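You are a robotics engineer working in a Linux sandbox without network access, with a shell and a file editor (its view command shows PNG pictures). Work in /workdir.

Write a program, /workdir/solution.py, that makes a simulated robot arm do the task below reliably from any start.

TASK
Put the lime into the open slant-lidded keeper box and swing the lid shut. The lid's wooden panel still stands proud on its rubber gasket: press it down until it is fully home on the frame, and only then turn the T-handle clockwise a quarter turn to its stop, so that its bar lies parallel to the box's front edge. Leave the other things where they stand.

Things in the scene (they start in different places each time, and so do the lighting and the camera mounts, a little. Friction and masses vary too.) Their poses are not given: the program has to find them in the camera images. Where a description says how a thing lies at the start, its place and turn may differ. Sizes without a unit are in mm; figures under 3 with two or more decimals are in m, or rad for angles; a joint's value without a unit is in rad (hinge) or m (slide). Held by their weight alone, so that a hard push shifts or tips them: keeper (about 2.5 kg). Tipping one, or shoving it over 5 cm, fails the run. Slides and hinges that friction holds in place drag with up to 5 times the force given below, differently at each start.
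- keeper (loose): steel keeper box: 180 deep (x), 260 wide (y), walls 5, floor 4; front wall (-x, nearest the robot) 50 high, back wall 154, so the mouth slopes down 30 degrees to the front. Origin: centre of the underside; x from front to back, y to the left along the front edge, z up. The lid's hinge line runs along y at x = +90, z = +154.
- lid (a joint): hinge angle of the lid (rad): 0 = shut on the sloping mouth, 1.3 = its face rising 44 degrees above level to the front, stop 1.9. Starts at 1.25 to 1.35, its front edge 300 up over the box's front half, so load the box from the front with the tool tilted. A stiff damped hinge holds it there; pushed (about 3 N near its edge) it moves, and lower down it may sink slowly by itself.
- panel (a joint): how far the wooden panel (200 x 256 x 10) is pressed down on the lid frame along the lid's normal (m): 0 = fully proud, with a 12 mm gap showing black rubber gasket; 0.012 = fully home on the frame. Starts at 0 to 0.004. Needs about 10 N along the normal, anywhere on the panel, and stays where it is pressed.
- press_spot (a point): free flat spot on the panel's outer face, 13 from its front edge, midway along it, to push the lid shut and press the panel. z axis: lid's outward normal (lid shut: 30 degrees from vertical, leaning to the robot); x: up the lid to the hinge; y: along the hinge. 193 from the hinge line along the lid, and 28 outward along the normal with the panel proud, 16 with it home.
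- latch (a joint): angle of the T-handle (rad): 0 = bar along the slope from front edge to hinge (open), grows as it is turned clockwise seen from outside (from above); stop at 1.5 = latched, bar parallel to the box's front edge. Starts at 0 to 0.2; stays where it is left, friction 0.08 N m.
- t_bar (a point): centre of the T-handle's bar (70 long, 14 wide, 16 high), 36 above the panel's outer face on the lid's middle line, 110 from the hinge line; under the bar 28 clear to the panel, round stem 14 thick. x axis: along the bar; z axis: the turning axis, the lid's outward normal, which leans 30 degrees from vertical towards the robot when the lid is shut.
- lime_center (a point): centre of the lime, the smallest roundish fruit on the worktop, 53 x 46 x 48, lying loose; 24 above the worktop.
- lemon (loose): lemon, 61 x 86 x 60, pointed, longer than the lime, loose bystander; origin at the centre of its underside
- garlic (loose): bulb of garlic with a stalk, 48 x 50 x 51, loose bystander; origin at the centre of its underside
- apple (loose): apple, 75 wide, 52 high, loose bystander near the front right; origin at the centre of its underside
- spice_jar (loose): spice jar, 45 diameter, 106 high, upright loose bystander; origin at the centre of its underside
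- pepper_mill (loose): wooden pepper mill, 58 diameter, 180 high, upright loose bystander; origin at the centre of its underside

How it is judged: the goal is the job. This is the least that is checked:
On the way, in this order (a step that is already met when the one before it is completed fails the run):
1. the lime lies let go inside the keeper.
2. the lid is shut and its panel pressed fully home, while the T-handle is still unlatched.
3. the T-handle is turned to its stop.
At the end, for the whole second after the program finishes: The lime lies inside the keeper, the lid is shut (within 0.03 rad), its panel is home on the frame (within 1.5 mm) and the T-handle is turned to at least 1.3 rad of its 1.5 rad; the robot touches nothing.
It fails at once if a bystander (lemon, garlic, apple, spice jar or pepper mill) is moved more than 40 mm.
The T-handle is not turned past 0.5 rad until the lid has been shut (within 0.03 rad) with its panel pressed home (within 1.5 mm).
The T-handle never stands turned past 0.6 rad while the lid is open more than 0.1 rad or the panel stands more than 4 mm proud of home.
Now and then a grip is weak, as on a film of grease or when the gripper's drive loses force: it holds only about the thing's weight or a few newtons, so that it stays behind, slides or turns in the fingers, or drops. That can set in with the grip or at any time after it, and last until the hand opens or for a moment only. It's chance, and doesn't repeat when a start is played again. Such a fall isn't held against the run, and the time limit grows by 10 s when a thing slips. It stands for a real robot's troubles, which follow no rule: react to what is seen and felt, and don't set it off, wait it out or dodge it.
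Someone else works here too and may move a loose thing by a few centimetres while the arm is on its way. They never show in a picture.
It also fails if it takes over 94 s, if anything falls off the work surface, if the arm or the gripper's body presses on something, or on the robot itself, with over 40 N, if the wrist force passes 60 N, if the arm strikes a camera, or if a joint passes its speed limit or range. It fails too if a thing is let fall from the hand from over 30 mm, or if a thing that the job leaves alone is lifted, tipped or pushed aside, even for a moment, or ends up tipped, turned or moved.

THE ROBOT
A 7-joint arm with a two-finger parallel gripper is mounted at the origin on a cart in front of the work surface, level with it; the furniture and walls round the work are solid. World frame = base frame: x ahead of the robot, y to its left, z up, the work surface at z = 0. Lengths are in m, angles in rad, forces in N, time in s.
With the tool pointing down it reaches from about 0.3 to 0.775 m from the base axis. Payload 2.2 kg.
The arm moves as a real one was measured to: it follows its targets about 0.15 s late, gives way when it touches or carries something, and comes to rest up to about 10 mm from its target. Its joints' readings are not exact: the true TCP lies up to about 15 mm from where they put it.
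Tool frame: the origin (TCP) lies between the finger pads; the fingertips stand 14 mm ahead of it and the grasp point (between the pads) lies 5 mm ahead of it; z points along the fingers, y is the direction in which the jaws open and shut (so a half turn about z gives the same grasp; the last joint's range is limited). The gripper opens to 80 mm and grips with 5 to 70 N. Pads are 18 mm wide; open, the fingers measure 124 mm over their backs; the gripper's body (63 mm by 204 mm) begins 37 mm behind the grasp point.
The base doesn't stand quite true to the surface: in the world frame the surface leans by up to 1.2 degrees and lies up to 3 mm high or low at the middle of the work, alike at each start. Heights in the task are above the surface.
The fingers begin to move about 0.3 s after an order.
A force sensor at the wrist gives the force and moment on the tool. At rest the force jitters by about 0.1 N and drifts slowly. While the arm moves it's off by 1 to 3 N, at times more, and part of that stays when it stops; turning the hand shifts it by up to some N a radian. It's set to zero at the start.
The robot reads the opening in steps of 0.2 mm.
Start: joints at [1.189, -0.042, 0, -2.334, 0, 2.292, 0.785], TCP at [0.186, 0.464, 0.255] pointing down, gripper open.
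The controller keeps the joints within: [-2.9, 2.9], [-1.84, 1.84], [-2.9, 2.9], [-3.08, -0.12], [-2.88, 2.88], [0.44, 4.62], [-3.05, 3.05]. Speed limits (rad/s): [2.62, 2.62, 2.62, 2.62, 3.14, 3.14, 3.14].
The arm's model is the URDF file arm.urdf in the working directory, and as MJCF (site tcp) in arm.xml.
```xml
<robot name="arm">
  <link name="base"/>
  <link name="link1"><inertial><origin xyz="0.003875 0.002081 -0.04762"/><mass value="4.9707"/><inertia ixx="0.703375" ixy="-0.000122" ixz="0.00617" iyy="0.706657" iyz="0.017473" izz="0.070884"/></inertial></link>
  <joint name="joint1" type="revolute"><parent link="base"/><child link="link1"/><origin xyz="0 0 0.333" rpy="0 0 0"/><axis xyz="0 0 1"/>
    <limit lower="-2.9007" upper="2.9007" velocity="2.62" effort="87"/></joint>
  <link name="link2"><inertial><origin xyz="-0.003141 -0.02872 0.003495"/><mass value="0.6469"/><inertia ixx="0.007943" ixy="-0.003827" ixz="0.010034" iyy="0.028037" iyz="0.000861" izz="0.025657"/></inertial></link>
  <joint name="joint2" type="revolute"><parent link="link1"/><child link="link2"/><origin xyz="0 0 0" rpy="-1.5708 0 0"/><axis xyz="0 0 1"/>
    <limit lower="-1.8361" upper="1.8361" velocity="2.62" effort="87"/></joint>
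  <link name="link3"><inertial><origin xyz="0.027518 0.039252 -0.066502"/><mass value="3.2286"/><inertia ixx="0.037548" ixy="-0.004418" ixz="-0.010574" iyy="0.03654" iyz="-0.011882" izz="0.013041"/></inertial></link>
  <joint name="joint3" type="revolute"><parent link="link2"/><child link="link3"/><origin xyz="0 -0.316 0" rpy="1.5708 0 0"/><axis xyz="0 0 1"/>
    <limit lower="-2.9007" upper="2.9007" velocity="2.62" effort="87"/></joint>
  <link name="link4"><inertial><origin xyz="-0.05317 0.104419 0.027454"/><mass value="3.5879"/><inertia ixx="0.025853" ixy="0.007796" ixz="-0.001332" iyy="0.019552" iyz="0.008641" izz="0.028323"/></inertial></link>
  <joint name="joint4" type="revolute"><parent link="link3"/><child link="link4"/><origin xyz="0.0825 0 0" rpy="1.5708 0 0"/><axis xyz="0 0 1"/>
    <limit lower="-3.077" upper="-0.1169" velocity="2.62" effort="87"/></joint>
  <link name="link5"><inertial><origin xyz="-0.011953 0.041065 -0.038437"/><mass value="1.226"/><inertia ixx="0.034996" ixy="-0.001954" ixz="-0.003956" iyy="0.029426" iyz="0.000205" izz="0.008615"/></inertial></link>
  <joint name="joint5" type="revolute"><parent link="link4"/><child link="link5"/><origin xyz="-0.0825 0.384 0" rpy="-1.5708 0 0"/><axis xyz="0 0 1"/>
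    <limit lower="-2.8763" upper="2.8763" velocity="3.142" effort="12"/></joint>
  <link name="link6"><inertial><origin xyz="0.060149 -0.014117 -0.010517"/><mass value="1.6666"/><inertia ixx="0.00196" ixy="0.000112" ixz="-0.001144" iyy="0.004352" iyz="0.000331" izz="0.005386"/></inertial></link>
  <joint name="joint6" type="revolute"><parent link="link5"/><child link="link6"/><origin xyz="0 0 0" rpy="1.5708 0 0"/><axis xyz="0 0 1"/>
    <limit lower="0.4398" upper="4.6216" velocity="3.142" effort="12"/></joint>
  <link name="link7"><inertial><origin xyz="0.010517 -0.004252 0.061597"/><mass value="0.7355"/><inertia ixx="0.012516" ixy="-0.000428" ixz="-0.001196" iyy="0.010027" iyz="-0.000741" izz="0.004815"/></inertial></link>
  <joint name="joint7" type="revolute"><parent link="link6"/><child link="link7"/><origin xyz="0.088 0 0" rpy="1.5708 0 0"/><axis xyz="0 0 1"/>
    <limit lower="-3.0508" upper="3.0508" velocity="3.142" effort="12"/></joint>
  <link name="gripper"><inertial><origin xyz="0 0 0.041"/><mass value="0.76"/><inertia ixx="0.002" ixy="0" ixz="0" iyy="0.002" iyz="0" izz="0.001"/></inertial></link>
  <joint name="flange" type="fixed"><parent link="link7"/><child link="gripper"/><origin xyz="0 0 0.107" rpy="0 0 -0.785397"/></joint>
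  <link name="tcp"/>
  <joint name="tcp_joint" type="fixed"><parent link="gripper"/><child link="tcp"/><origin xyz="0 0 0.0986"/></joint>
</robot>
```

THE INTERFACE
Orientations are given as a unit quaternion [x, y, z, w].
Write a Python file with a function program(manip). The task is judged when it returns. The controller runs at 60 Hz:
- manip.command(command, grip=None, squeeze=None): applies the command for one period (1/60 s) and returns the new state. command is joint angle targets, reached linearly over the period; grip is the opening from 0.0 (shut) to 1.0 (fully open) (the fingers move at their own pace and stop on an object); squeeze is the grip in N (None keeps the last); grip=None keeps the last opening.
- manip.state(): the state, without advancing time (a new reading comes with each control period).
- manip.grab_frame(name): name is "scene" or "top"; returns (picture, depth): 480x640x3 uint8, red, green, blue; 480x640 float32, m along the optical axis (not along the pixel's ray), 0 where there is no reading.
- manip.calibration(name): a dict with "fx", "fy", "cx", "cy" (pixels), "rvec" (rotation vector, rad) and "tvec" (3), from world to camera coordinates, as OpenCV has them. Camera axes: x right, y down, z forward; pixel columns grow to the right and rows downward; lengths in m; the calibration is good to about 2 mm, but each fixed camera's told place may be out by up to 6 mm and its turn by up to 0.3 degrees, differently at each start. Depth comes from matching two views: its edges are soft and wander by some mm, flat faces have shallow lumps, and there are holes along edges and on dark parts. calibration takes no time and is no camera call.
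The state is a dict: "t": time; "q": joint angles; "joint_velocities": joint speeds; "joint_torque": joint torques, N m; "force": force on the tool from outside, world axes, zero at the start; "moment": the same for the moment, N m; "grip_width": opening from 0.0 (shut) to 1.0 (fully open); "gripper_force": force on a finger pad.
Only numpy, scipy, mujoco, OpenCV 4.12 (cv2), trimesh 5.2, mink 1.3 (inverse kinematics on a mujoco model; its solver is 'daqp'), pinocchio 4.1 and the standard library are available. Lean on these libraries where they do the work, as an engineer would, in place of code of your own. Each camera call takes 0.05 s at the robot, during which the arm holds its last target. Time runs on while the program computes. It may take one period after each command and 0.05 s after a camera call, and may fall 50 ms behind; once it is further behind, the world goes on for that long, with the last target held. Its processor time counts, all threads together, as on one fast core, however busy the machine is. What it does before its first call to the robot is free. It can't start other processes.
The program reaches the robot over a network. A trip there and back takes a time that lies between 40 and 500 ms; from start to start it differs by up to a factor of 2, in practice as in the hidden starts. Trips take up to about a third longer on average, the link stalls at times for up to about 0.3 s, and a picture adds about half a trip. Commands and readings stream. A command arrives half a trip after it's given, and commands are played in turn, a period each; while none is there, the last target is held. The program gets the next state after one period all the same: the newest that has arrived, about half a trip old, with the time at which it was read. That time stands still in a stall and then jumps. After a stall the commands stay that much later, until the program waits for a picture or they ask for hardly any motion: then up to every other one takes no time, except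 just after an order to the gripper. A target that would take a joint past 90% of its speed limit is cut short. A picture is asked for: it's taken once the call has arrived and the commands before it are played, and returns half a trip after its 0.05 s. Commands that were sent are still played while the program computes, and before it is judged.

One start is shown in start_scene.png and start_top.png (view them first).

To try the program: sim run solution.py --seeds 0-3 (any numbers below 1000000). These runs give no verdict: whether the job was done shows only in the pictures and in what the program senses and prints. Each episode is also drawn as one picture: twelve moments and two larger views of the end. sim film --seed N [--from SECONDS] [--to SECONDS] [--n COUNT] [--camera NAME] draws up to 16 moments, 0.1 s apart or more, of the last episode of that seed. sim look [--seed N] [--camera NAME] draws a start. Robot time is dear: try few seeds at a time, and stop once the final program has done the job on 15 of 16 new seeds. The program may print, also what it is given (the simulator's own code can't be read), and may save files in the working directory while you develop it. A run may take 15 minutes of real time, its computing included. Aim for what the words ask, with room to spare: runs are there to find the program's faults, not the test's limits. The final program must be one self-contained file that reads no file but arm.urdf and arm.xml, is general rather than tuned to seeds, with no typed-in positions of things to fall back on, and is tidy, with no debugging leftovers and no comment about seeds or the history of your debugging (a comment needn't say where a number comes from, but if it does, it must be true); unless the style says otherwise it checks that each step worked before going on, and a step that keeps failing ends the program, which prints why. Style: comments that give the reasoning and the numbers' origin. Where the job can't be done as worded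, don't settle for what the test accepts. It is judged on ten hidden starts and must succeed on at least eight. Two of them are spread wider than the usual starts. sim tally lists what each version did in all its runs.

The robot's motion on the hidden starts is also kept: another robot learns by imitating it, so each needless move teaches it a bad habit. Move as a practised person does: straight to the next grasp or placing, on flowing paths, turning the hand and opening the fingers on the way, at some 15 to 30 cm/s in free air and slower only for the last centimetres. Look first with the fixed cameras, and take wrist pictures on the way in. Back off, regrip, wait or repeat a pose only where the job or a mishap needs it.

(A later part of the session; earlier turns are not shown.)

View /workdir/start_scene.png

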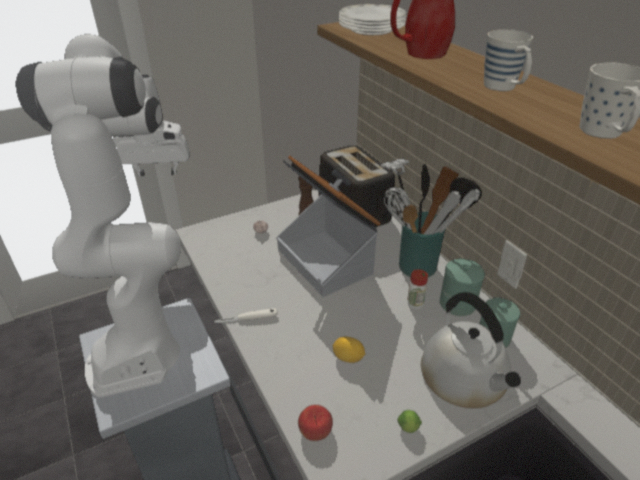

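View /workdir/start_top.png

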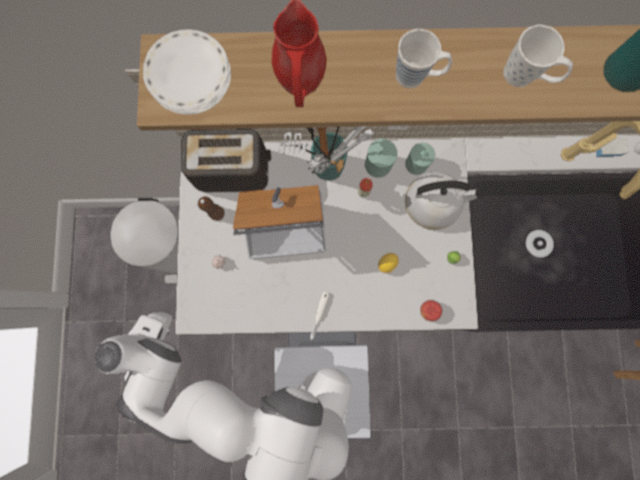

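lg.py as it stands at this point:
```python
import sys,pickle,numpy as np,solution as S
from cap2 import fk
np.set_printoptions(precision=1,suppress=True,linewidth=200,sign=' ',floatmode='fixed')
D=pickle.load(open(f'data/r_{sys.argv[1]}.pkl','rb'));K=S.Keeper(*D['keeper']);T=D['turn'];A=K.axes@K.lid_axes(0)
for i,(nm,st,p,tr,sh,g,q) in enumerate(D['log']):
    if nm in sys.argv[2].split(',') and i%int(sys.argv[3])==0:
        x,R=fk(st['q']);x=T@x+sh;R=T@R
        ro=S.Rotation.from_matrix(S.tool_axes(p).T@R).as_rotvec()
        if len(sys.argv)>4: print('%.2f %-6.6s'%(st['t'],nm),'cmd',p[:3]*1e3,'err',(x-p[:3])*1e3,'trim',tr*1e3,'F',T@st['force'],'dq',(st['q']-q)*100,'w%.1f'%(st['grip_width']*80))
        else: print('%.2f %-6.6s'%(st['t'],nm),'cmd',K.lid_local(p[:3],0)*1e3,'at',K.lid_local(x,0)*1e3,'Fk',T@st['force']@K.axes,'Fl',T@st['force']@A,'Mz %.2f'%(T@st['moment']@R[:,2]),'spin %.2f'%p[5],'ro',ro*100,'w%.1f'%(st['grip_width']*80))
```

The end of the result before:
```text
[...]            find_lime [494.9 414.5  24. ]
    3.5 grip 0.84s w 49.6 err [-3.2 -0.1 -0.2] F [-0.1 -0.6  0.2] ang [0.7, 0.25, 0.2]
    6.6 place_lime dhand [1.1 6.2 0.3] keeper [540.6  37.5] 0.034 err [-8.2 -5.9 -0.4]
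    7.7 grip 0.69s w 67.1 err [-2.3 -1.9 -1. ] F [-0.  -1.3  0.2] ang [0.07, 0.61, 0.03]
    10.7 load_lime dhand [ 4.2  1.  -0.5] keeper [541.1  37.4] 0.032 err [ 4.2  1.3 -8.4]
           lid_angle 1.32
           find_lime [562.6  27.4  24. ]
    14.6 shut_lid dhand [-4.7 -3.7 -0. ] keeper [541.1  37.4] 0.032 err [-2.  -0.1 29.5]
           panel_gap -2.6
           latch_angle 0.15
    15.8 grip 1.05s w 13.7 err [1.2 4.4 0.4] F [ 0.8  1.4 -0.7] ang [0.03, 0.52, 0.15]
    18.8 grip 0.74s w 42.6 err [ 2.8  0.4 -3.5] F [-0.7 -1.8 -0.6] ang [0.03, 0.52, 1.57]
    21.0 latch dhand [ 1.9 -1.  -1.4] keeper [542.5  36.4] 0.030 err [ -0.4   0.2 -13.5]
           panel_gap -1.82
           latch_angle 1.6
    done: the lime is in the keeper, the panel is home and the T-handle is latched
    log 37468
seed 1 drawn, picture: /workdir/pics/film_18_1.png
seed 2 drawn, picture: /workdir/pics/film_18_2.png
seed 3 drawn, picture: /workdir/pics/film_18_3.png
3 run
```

```bash
cd /workdir; python lg.py 37468 shut_lid,press_panel,latch,turn_to_stop 8 | cut -c1-135; python lg.py 129269 press_panel,turn_to_stop 8| cut -c1-135
```

View /workdir/pics/film_18_3.png

```text
10.74 shut_l cmd [-11.4   1.9 220.2] at [-12.7   3.2 212.3] Fk [ 0.5 -0.7 -0.5] Fl [-0.2 -0.7 -0.7] Mz 0.01 spin 0.04 ro [ 2.0 -0.4  0.
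10.87 shut_l cmd [ -5.6   1.7 213.7] at [-13.6   3.1 212.9] Fk [-0.0 -1.1 -0.6] Fl [ 0.3 -1.1 -0.5] Mz 0.01 spin 0.04 ro [ 2.0 -0.3  0.
11.00 shut_l cmd [   8.3    1.3  200.3] at [-13.3   3.1 212.8] Fk [ 1.0 -1.1  0.6] Fl [-1.2 -1.1  0.1] Mz 0.01 spin 0.04 ro [ 2.0 -1.1 
11.08 shut_l cmd [  24.9    1.0  189.5] at [ -8.6   3.1 210.1] Fk [ 0.7  0.0  0.3] Fl [-0.7  0.0 -0.1] Mz 0.01 spin 0.04 ro [ 1.9 -3.3 
11.27 shut_l cmd [  43.0    0.9  184.6] at [   9.7    2.6  194.7] Fk [-1.0 -0.7  5.3] Fl [-1.8 -0.7  5.1] Mz -0.00 spin 0.04 ro [ 1.7 -
11.40 shut_l cmd [  60.8    0.8  180.1] at [  15.8    2.2  188.5] Fk [ 0.3  0.0  7.0] Fl [-3.8  0.0  6.0] Mz 0.01 spin 0.04 ro [ 1.6 -7
11.54 shut_l cmd [  77.5    0.8  174.1] at [  27.8    1.9  183.6] Fk [ 0.6  0.9  7.1] Fl [-4.0  0.9  5.8] Mz 0.01 spin 0.04 ro [ 1.6 -7
11.68 shut_l cmd [  94.9    0.8  165.7] at [  44.2    2.3  180.1] Fk [ 3.0 -0.4  4.3] Fl [-4.8 -0.4  2.2] Mz -0.03 spin 0.04 ro [ 1.6 -
11.80 shut_l cmd [ 111.5    0.7  155.5] at [  61.3    2.5  174.0] Fk [ 2.5  1.3  2.4] Fl [-3.3  1.3  0.8] Mz -0.05 spin 0.04 ro [ 1.8 -
11.93 shut_l cmd [ 126.8    0.7  143.6] at [  78.0    2.7  166.1] Fk [ 5.4  1.6  3.4] Fl [-6.4  1.6  0.2] Mz -0.08 spin 0.04 ro [ 2.0 -
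12.07 shut_l cmd [ 140.8    0.7  130.2] at [  98.7    2.2  155.7] Fk [ 5.2 -0.4  2.0] Fl [-5.5 -0.4 -0.9] Mz -0.08 spin 0.03 ro [ 2.5 -
12.21 shut_l cmd [ 153.4    0.7  115.4] at [ 119.4    0.8  145.9] Fk [ 3.4 -0.6  4.5] Fl [-5.2 -0.6  2.2] Mz -0.08 spin 0.03 ro [ 2.9 -
12.33 shut_l cmd [ 164.3    0.8   99.4] at [ 136.5    0.1  134.2] Fk [ 3.5 -0.9  3.8] Fl [-4.9 -0.9  1.5] Mz -0.07 spin 0.02 ro [ 3.1 -
12.47 shut_l cmd [ 173.5    0.8   82.3] at [ 151.2    0.0  120.3] Fk [ 2.4 -1.2  3.4] Fl [-3.8 -1.2  1.8] Mz -0.08 spin 0.01 ro [ 3.3 -
12.60 shut_l cmd [ 181.0    0.9   64.4] at [ 162.2    0.2  107.2] Fk [ 2.5 -0.8  3.9] Fl [-4.1 -0.8  2.1] Mz -0.07 spin 0.01 ro [ 3.2 -
12.74 shut_l cmd [ 186.0    0.9   47.9] at [ 172.7    0.4   91.3] Fk [ 2.7  0.2  3.4] Fl [-4.0  0.2  1.6] Mz -0.07 spin 0.00 ro [ 2.8 -
12.87 shut_l cmd [ 187.2    0.9   42.7] at [ 180.4    0.7   76.9] Fk [ 1.5 -0.8  3.5] Fl [-3.0 -0.8  2.3] Mz -0.08 spin 0.00 ro [ 2.2 -
12.99 press_ cmd [ 187.9    1.0   38.7] at [ 185.3    1.0   62.4] Fk [ 0.7 -0.5  4.0] Fl [-2.6 -0.5  3.1] Mz -0.02 spin 0.00 ro [ 1.4 -
13.14 press_ cmd [ 189.0    1.0   34.9] at [ 188.6    1.3   47.6] Fk [-0.6 -0.7  2.3] Fl [-0.6 -0.7  2.3] Mz 0.00 spin 0.00 ro [ 0.8 -1
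13.28 press_ cmd [ 190.3    1.0   31.1] at [ 189.6    1.3   41.5] Fk [-2.1 -1.0  2.1] Fl [ 0.7 -1.0  2.9] Mz 0.01 spin 0.00 ro [ 0.5 -0
13.41 press_ cmd [ 191.7    1.3   27.3] at [ 190.0    1.3   39.2] Fk [-5.2  0.8  7.0] Fl [ 1.0  0.8  8.6] Mz -0.02 spin 0.00 ro [ 0.4 -
13.54 press_ cmd [ 193.7    1.6   23.8] at [ 190.1    1.3   38.8] Fk [-5.5  0.5  7.2] Fl [ 1.2  0.5  9.0] Mz -0.01 spin 0.00 ro [ 0.4 -
13.68 press_ cmd [ 195.4    1.9   20.1] at [ 190.3    1.4   38.0] Fk [-4.1 -0.3  8.6] Fl [-0.8 -0.3  9.5] Mz -0.01 spin 0.00 ro [ 0.4  
13.81 press_ cmd [ 196.9    1.9   16.4] at [ 190.5    1.4   35.7] Fk [-3.9 -1.3  9.9] Fl [-1.6 -1.3 10.6] Mz 0.07 spin 0.00 ro [ 0.3  0
13.93 press_ cmd [ 198.3    1.9   12.6] at [ 190.7    1.5   32.6] Fk [-3.0 -1.0 10.1] Fl [-2.4 -1.0 10.2] Mz 0.11 spin 0.00 ro [ 0.2  0
14.07 press_ cmd [ 199.5    1.9    8.9] at [ 190.9    1.5   28.9] Fk [-3.2 -1.0 10.7] Fl [-2.6 -1.0 10.9] Mz 0.13 spin 0.00 ro [ 0.1  1
14.21 press_ cmd [ 201.5    1.8    5.3] at [ 191.0    1.6   27.6] Fk [-9.7 -1.9 19.5] Fl [-1.4 -1.9 21.7] Mz 0.08 spin 0.00 ro [ 0.2  2
14.32 press_ cmd [ 203.8    1.7    1.8] at [ 191.2    1.6   27.5] Fk [-11.4  -2.0  22.2] Fl [-1.2 -2.0 24.9] Mz 0.07 spin 0.00 ro [ 0.3
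14.71 latch  cmd [207.7  -1.9   5.4] at [196.0  -1.9  29.5] Fk [-15.0  -1.8  31.0] Fl [-2.5 -1.8 34.3] Mz -0.13 spin 0.00 ro [ 0.5  4.2
14.84 latch  cmd [200.8  -1.9  19.5] at [196.0  -1.9  29.5] Fk [-15.1  -2.1  30.2] Fl [-2.1 -2.1 33.7] Mz -0.13 spin 0.00 ro [ 0.5  4.5
14.93 latch  cmd [195.7  -1.9  38.3] at [195.7  -1.9  29.7] Fk [-12.9  -2.1  24.1] Fl [-0.9 -2.1 27.3] Mz -0.12 spin 0.00 ro [ 0.5  4.5
14.93 latch  cmd [184.5  -1.5  52.4] at [195.7  -1.9  29.7] Fk [-12.9  -2.1  24.1] Fl [-0.9 -2.1 27.3] Mz -0.12 spin 0.02 ro [ 0.6  4.5
15.24 latch  cmd [165.5  -0.9  54.6] at [195.3  -1.9  30.3] Fk [ 1.3 -2.0  6.2] Fl [-4.2 -2.0  4.8] Mz 0.16 spin 0.05 ro [ 0.5  1.5 -4.
15.37 latch  cmd [146.4  -0.2  54.9] at [195.7  -2.0  30.6] Fk [ 1.4 -0.6  0.1] Fl [-1.3 -0.6 -0.6] Mz 0.03 spin 0.09 ro [ 0.5  0.9 -7.
15.51 latch  cmd [ 127.7    0.4   54.9] at [192.7  -2.7  37.0] Fk [ 0.1 -1.2 -1.1] Fl [ 0.4 -1.2 -1.0] Mz 0.03 spin 0.12 ro [  0.1   0.
15.63 latch  cmd [ 117.6    0.8   54.8] at [173.2  -1.3  46.6] Fk [ 1.5 -1.3  0.9] Fl [-1.8 -1.3  0.0] Mz 0.03 spin 0.14 ro [  0.3   1.
15.77 latch  cmd [ 111.6    1.0   54.7] at [ 149.8    0.3   53.7] Fk [ 0.1 -1.2 -0.5] Fl [ 0.2 -1.2 -0.4] Mz 0.04 spin 0.15 ro [ 0.6  1
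16.96 turn_t cmd [ 111.2    1.0   54.7] at [ 109.9    5.3   54.4] Fk [ 0.6  1.3 -0.5] Fl [-0.3  1.3 -0.7] Mz -0.04 spin 0.20 ro [ 0.7  
17.11 turn_t cmd [ 111.2    1.1   54.7] at [ 109.9    5.3   54.4] Fk [ 1.1  1.3 -0.1] Fl [-0.9  1.3 -0.6] Mz -0.11 spin 0.34 ro [  0.7 
17.24 turn_t cmd [ 111.3    1.2   54.7] at [ 109.9    5.2   54.4] Fk [ 0.3  0.3 -1.2] Fl [ 0.3  0.3 -1.2] Mz -0.13 spin 0.51 ro [  0.7 
17.37 turn_t cmd [ 111.3    1.2   54.7] at [ 109.9    5.1   54.4] Fk [-0.6 -0.7 -0.1] Fl [ 0.5 -0.7  0.2] Mz -0.13 spin 0.68 ro [  0.7 
17.51 turn_t cmd [ 111.4    1.2   54.9] at [ 110.0    4.8   54.3] Fk [-3.2 -0.3  1.0] Fl [ 2.3 -0.3  2.4] Mz -0.12 spin 0.86 ro [  0.6 
17.64 turn_t cmd [ 112.0    1.3   55.7] at [ 110.2    4.5   54.3] Fk [-4.9 -0.8  4.0] Fl [ 2.2 -0.8  5.9] Mz -0.13 spin 1.03 ro [  0.5 
17.77 turn_t cmd [ 112.3    1.3   56.8] at [ 110.4    4.3   54.3] Fk [-3.5  0.3  3.7] Fl [ 1.2  0.3  4.9] Mz -0.13 spin 1.20 ro [  0.4 
17.91 turn_t cmd [ 112.8    1.5   57.7] at [ 110.7    4.1   54.3] Fk [-5.0 -0.1  1.7] Fl [ 3.5 -0.1  4.0] Mz -0.14 spin 1.37 ro [  0.3 
18.04 turn_t cmd [ 113.1    1.5   58.2] at [ 111.0    3.9   54.3] Fk [-3.1 -1.3  2.1] Fl [ 1.6 -1.3  3.4] Mz -0.12 spin 1.45 ro [  0.1 
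18.18 turn_t cmd [ 113.4    1.5   58.6] at [ 111.3    3.9   54.3] Fk [-0.3 -2.2  0.3] Fl [ 0.1 -2.2  0.4] Mz -0.10 spin 1.49 ro [  0.0 
18.30 turn_t cmd [ 113.4    1.5   58.6] at [ 111.5    3.8   54.4] Fk [ 0.4  0.4 -0.5] Fl [-0.1  0.4 -0.6] Mz -0.11 spin 1.51 ro [-0.0 -
18.44 turn_t cmd [ 113.4    1.5   58.6] at [ 111.6    3.8   54.4] Fk [ 0.1 -0.0 -1.6] Fl [ 0.7 -0.0 -1.5] Mz -0.10 spin 1.53 ro [-0.0 -
18.56 turn_t cmd [ 113.4    1.5   58.6] at [ 111.6    3.8   54.4] Fk [ 0.7 -0.2 -2.1] Fl [ 0.4 -0.2 -2.2] Mz -0.12 spin 1.54 ro [-0.0 -
18.71 turn_t cmd [ 113.4    1.5   58.6] at [ 111.7    3.8   54.4] Fk [-0.1  0.0 -2.2] Fl [ 1.2  0.0 -1.9] Mz -0.11 spin 1.56 ro [-0.1 -
19.64 latch  cmd [ 113.4    1.5   65.7] at [ 112.7    1.7   54.2] Fk [-0.9 -1.6 -0.2] Fl [ 0.9 -1.6  0.3] Mz 0.01 spin 1.57 ro [-0.3  0
19.77 latch  cmd [ 113.4    1.5   87.0] at [ 112.9    1.6   54.4] Fk [-0.4 -2.1 -0.3] Fl [ 0.5 -2.1 -0.1] Mz 0.01 spin 1.57 ro [-0.3  0
19.90 latch  cmd [ 113.4    1.5  100.1] at [ 114.4    0.5   58.5] Fk [-0.7 -0.9 -1.3] Fl [ 1.2 -0.9 -0.8] Mz 0.01 spin 1.58 ro [-0.5  1
20.04 latch  cmd [ 113.4    1.4  105.4] at [112.3  -1.5  74.7] Fk [-1.5 -1.5 -0.8] Fl [ 1.7 -1.5  0.0] Mz 0.02 spin 1.58 ro [-0.0  1.3 
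20.18 latch  cmd [ 113.4    1.4  111.7] at [111.3  -0.9  91.1] Fk [-1.0 -1.9 -1.2] Fl [ 1.5 -1.9 -0.5] Mz 0.01 spin 1.58 ro [-0.0  0.6 
20.31 latch  cmd [ 113.4    1.4  115.9] at [114.3  -0.8  99.4] Fk [-2.2 -0.9 -0.8] Fl [ 2.3 -0.9  0.4] Mz 0.02 spin 1.58 ro [-0.5 -0.1 
20.44 latch  cmd [ 113.4    1.4  117.7] at [116.5  -1.6 102.4] Fk [-1.2 -1.7 -0.7] Fl [ 1.4 -1.7  0.0] Mz 0.01 spin 1.58 ro [-0.7 -0.2 
20.57 latch  cmd [ 113.4    1.4  118.6] at [117.1  -1.4 103.7] Fk [-0.3 -1.5 -0.4] Fl [ 0.5 -1.5 -0.2] Mz 0.01 spin 1.58 ro [-0.7 -0.0 
15.28 press_ cmd [186.2  -0.0  41.5] at [185.4  -1.1  60.4] Fk [-2.5 -1.9  3.9] Fl [ 0.2 -1.9  4.6] Mz -0.03 spin 0.00 ro [ 4.0 -3.5 -0
15.41 press_ cmd [187.6  -0.1  37.8] at [187.8  -0.6  48.6] Fk [-2.2 -2.5  3.5] Fl [ 0.2 -2.5  4.1] Mz 0.02 spin 0.00 ro [ 1.8 -1.9 -0.
15.54 press_ cmd [189.3  -0.3  34.2] at [188.8  -0.6  42.2] Fk [-7.1 -0.6  6.8] Fl [ 2.7 -0.6  9.4] Mz 0.08 spin 0.00 ro [ 0.8 -1.1 -0.
15.67 press_ cmd [191.5  -0.2  30.6] at [188.9  -0.5  41.5] Fk [-6.4 -0.8  7.6] Fl [ 1.8 -0.8  9.8] Mz 0.07 spin 0.00 ro [ 0.8 -0.6 -0.
15.80 press_ cmd [193.4  -0.2  27.1] at [189.0  -0.5  41.1] Fk [-5.2 -0.9  9.1] Fl [-0.0 -0.9 10.5] Mz 0.00 spin 0.00 ro [ 0.8 -0.4  0.
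15.93 press_ cmd [195.1  -0.2  23.4] at [189.2  -0.5  39.3] Fk [-4.0 -0.7  9.9] Fl [-1.5 -0.7 10.5] Mz -0.04 spin 0.00 ro [ 1.0  0.1  0
16.07 press_ cmd [196.6  -0.2  19.7] at [189.4  -0.6  36.0] Fk [-3.6 -1.0 10.1] Fl [-2.0 -1.0 10.6] Mz -0.08 spin 0.00 ro [ 1.1  0.5 -0
18.36 turn_t cmd [110.0  -0.0  54.0] at [ 110.2    2.4   51.1] Fk [-1.7  1.9 -0.2] Fl [ 1.6  1.9  0.7] Mz 0.33 spin 0.06 ro [-0.5  0.4 
18.48 turn_t cmd [110.0  -0.0  54.0] at [ 110.2    2.4   51.1] Fk [-1.7  2.0 -0.4] Fl [ 1.6  2.0  0.5] Mz 0.34 spin 0.13 ro [-0.5  0.4 
18.62 turn_t cmd [110.0  -0.0  54.0] at [ 110.2    2.4   51.1] Fk [-2.1  1.1  0.2] Fl [ 1.7  1.1  1.2] Mz -0.31 spin 0.29 ro [ -0.5   0
18.76 turn_t cmd [110.0  -0.0  54.1] at [ 110.2    2.1   51.1] Fk [-3.9  1.3  1.4] Fl [ 2.6  1.3  3.1] Mz -0.36 spin 0.46 ro [ -0.5   0
18.89 turn_t cmd [110.2  -0.1  54.3] at [ 110.3    1.6   51.1] Fk [-4.8 -0.2  0.8] Fl [ 3.8 -0.2  3.1] Mz -0.35 spin 0.63 ro [ -0.6   0
18.97 turn_t cmd [110.5  -0.3  54.6] at [ 110.4    1.3   51.1] Fk [-5.2  0.1  0.7] Fl [ 4.1  0.1  3.2] Mz -0.35 spin 0.81 ro [ -0.6   0
19.15 turn_t cmd [110.8  -0.5  55.0] at [ 110.9    0.5   51.1] Fk [-4.8 -1.7  2.0] Fl [ 3.2 -1.7  4.1] Mz -0.30 spin 0.98 ro [ -0.6   0
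19.29 turn_t cmd [111.2  -1.0  55.5] at [ 111.0    0.2   51.1] Fk [-5.0 -1.4  0.9] Fl [ 3.9 -1.4  3.3] Mz -0.38 spin 1.15 ro [ -0.6   0
19.43 turn_t cmd [111.5  -1.4  55.8] at [111.3  -0.0  51.1] Fk [-4.3 -1.0 -1.5] Fl [ 4.5 -1.0  0.8] Mz -0.36 spin 1.33 ro [ -0.6   0.6 
19.56 turn_t cmd [111.8  -1.6  55.7] at [111.6  -0.2  51.1] Fk [-2.0 -0.0 -2.9] Fl [ 3.2 -0.0 -1.5] Mz -0.36 spin 1.44 ro [ -0.5   0.7 
19.69 turn_t cmd [112.0  -1.9  55.7] at [112.2  -0.4  51.0] Fk [-4.3 -1.4 -0.8] Fl [ 4.1 -1.4  1.5] Mz -0.38 spin 1.48 ro [ -0.5   0.7 
19.82 turn_t cmd [112.2  -2.1  55.8] at [112.6  -0.5  50.9] Fk [-3.8  0.1 -0.3] Fl [ 3.5  0.1  1.6] Mz -0.35 spin 1.50 ro [ -0.6   0.8 
19.96 turn_t cmd [112.6  -2.3  55.9] at [113.0  -0.7  50.9] Fk [-4.5  1.9 -2.0] Fl [ 4.9  1.9  0.5] Mz -0.34 spin 1.52 ro [ -0.6   0.8 
20.08 turn_t cmd [112.9  -2.3  56.0] at [113.3  -0.8  50.9] Fk [-4.5  1.7 -1.6] Fl [ 4.6  1.7  0.9] Mz -0.35 spin 1.54 ro [-0.6  0.8 -9
20.23 turn_t cmd [113.2  -2.3  56.0] at [113.4  -0.8  50.9] Fk [-3.5  3.0 -2.4] Fl [ 4.2  3.0 -0.4] Mz -0.34 spin 1.55 ro [-0.6  0.8 -7
20.36 turn_t cmd [113.4  -2.2  56.0] at [113.5  -0.8  50.9] Fk [-3.5  2.5 -2.3] Fl [ 4.2  2.5 -0.2] Mz -0.35 spin 1.57 ro [-0.6  0.9 -6
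20.49 turn_t cmd [113.6  -2.2  56.0] at [113.6  -0.9  50.9] Fk [-2.0  2.0 -2.3] Fl [ 2.9  2.0 -1.0] Mz -0.39 spin 1.58 ro [-0.6  0.9 -6
```

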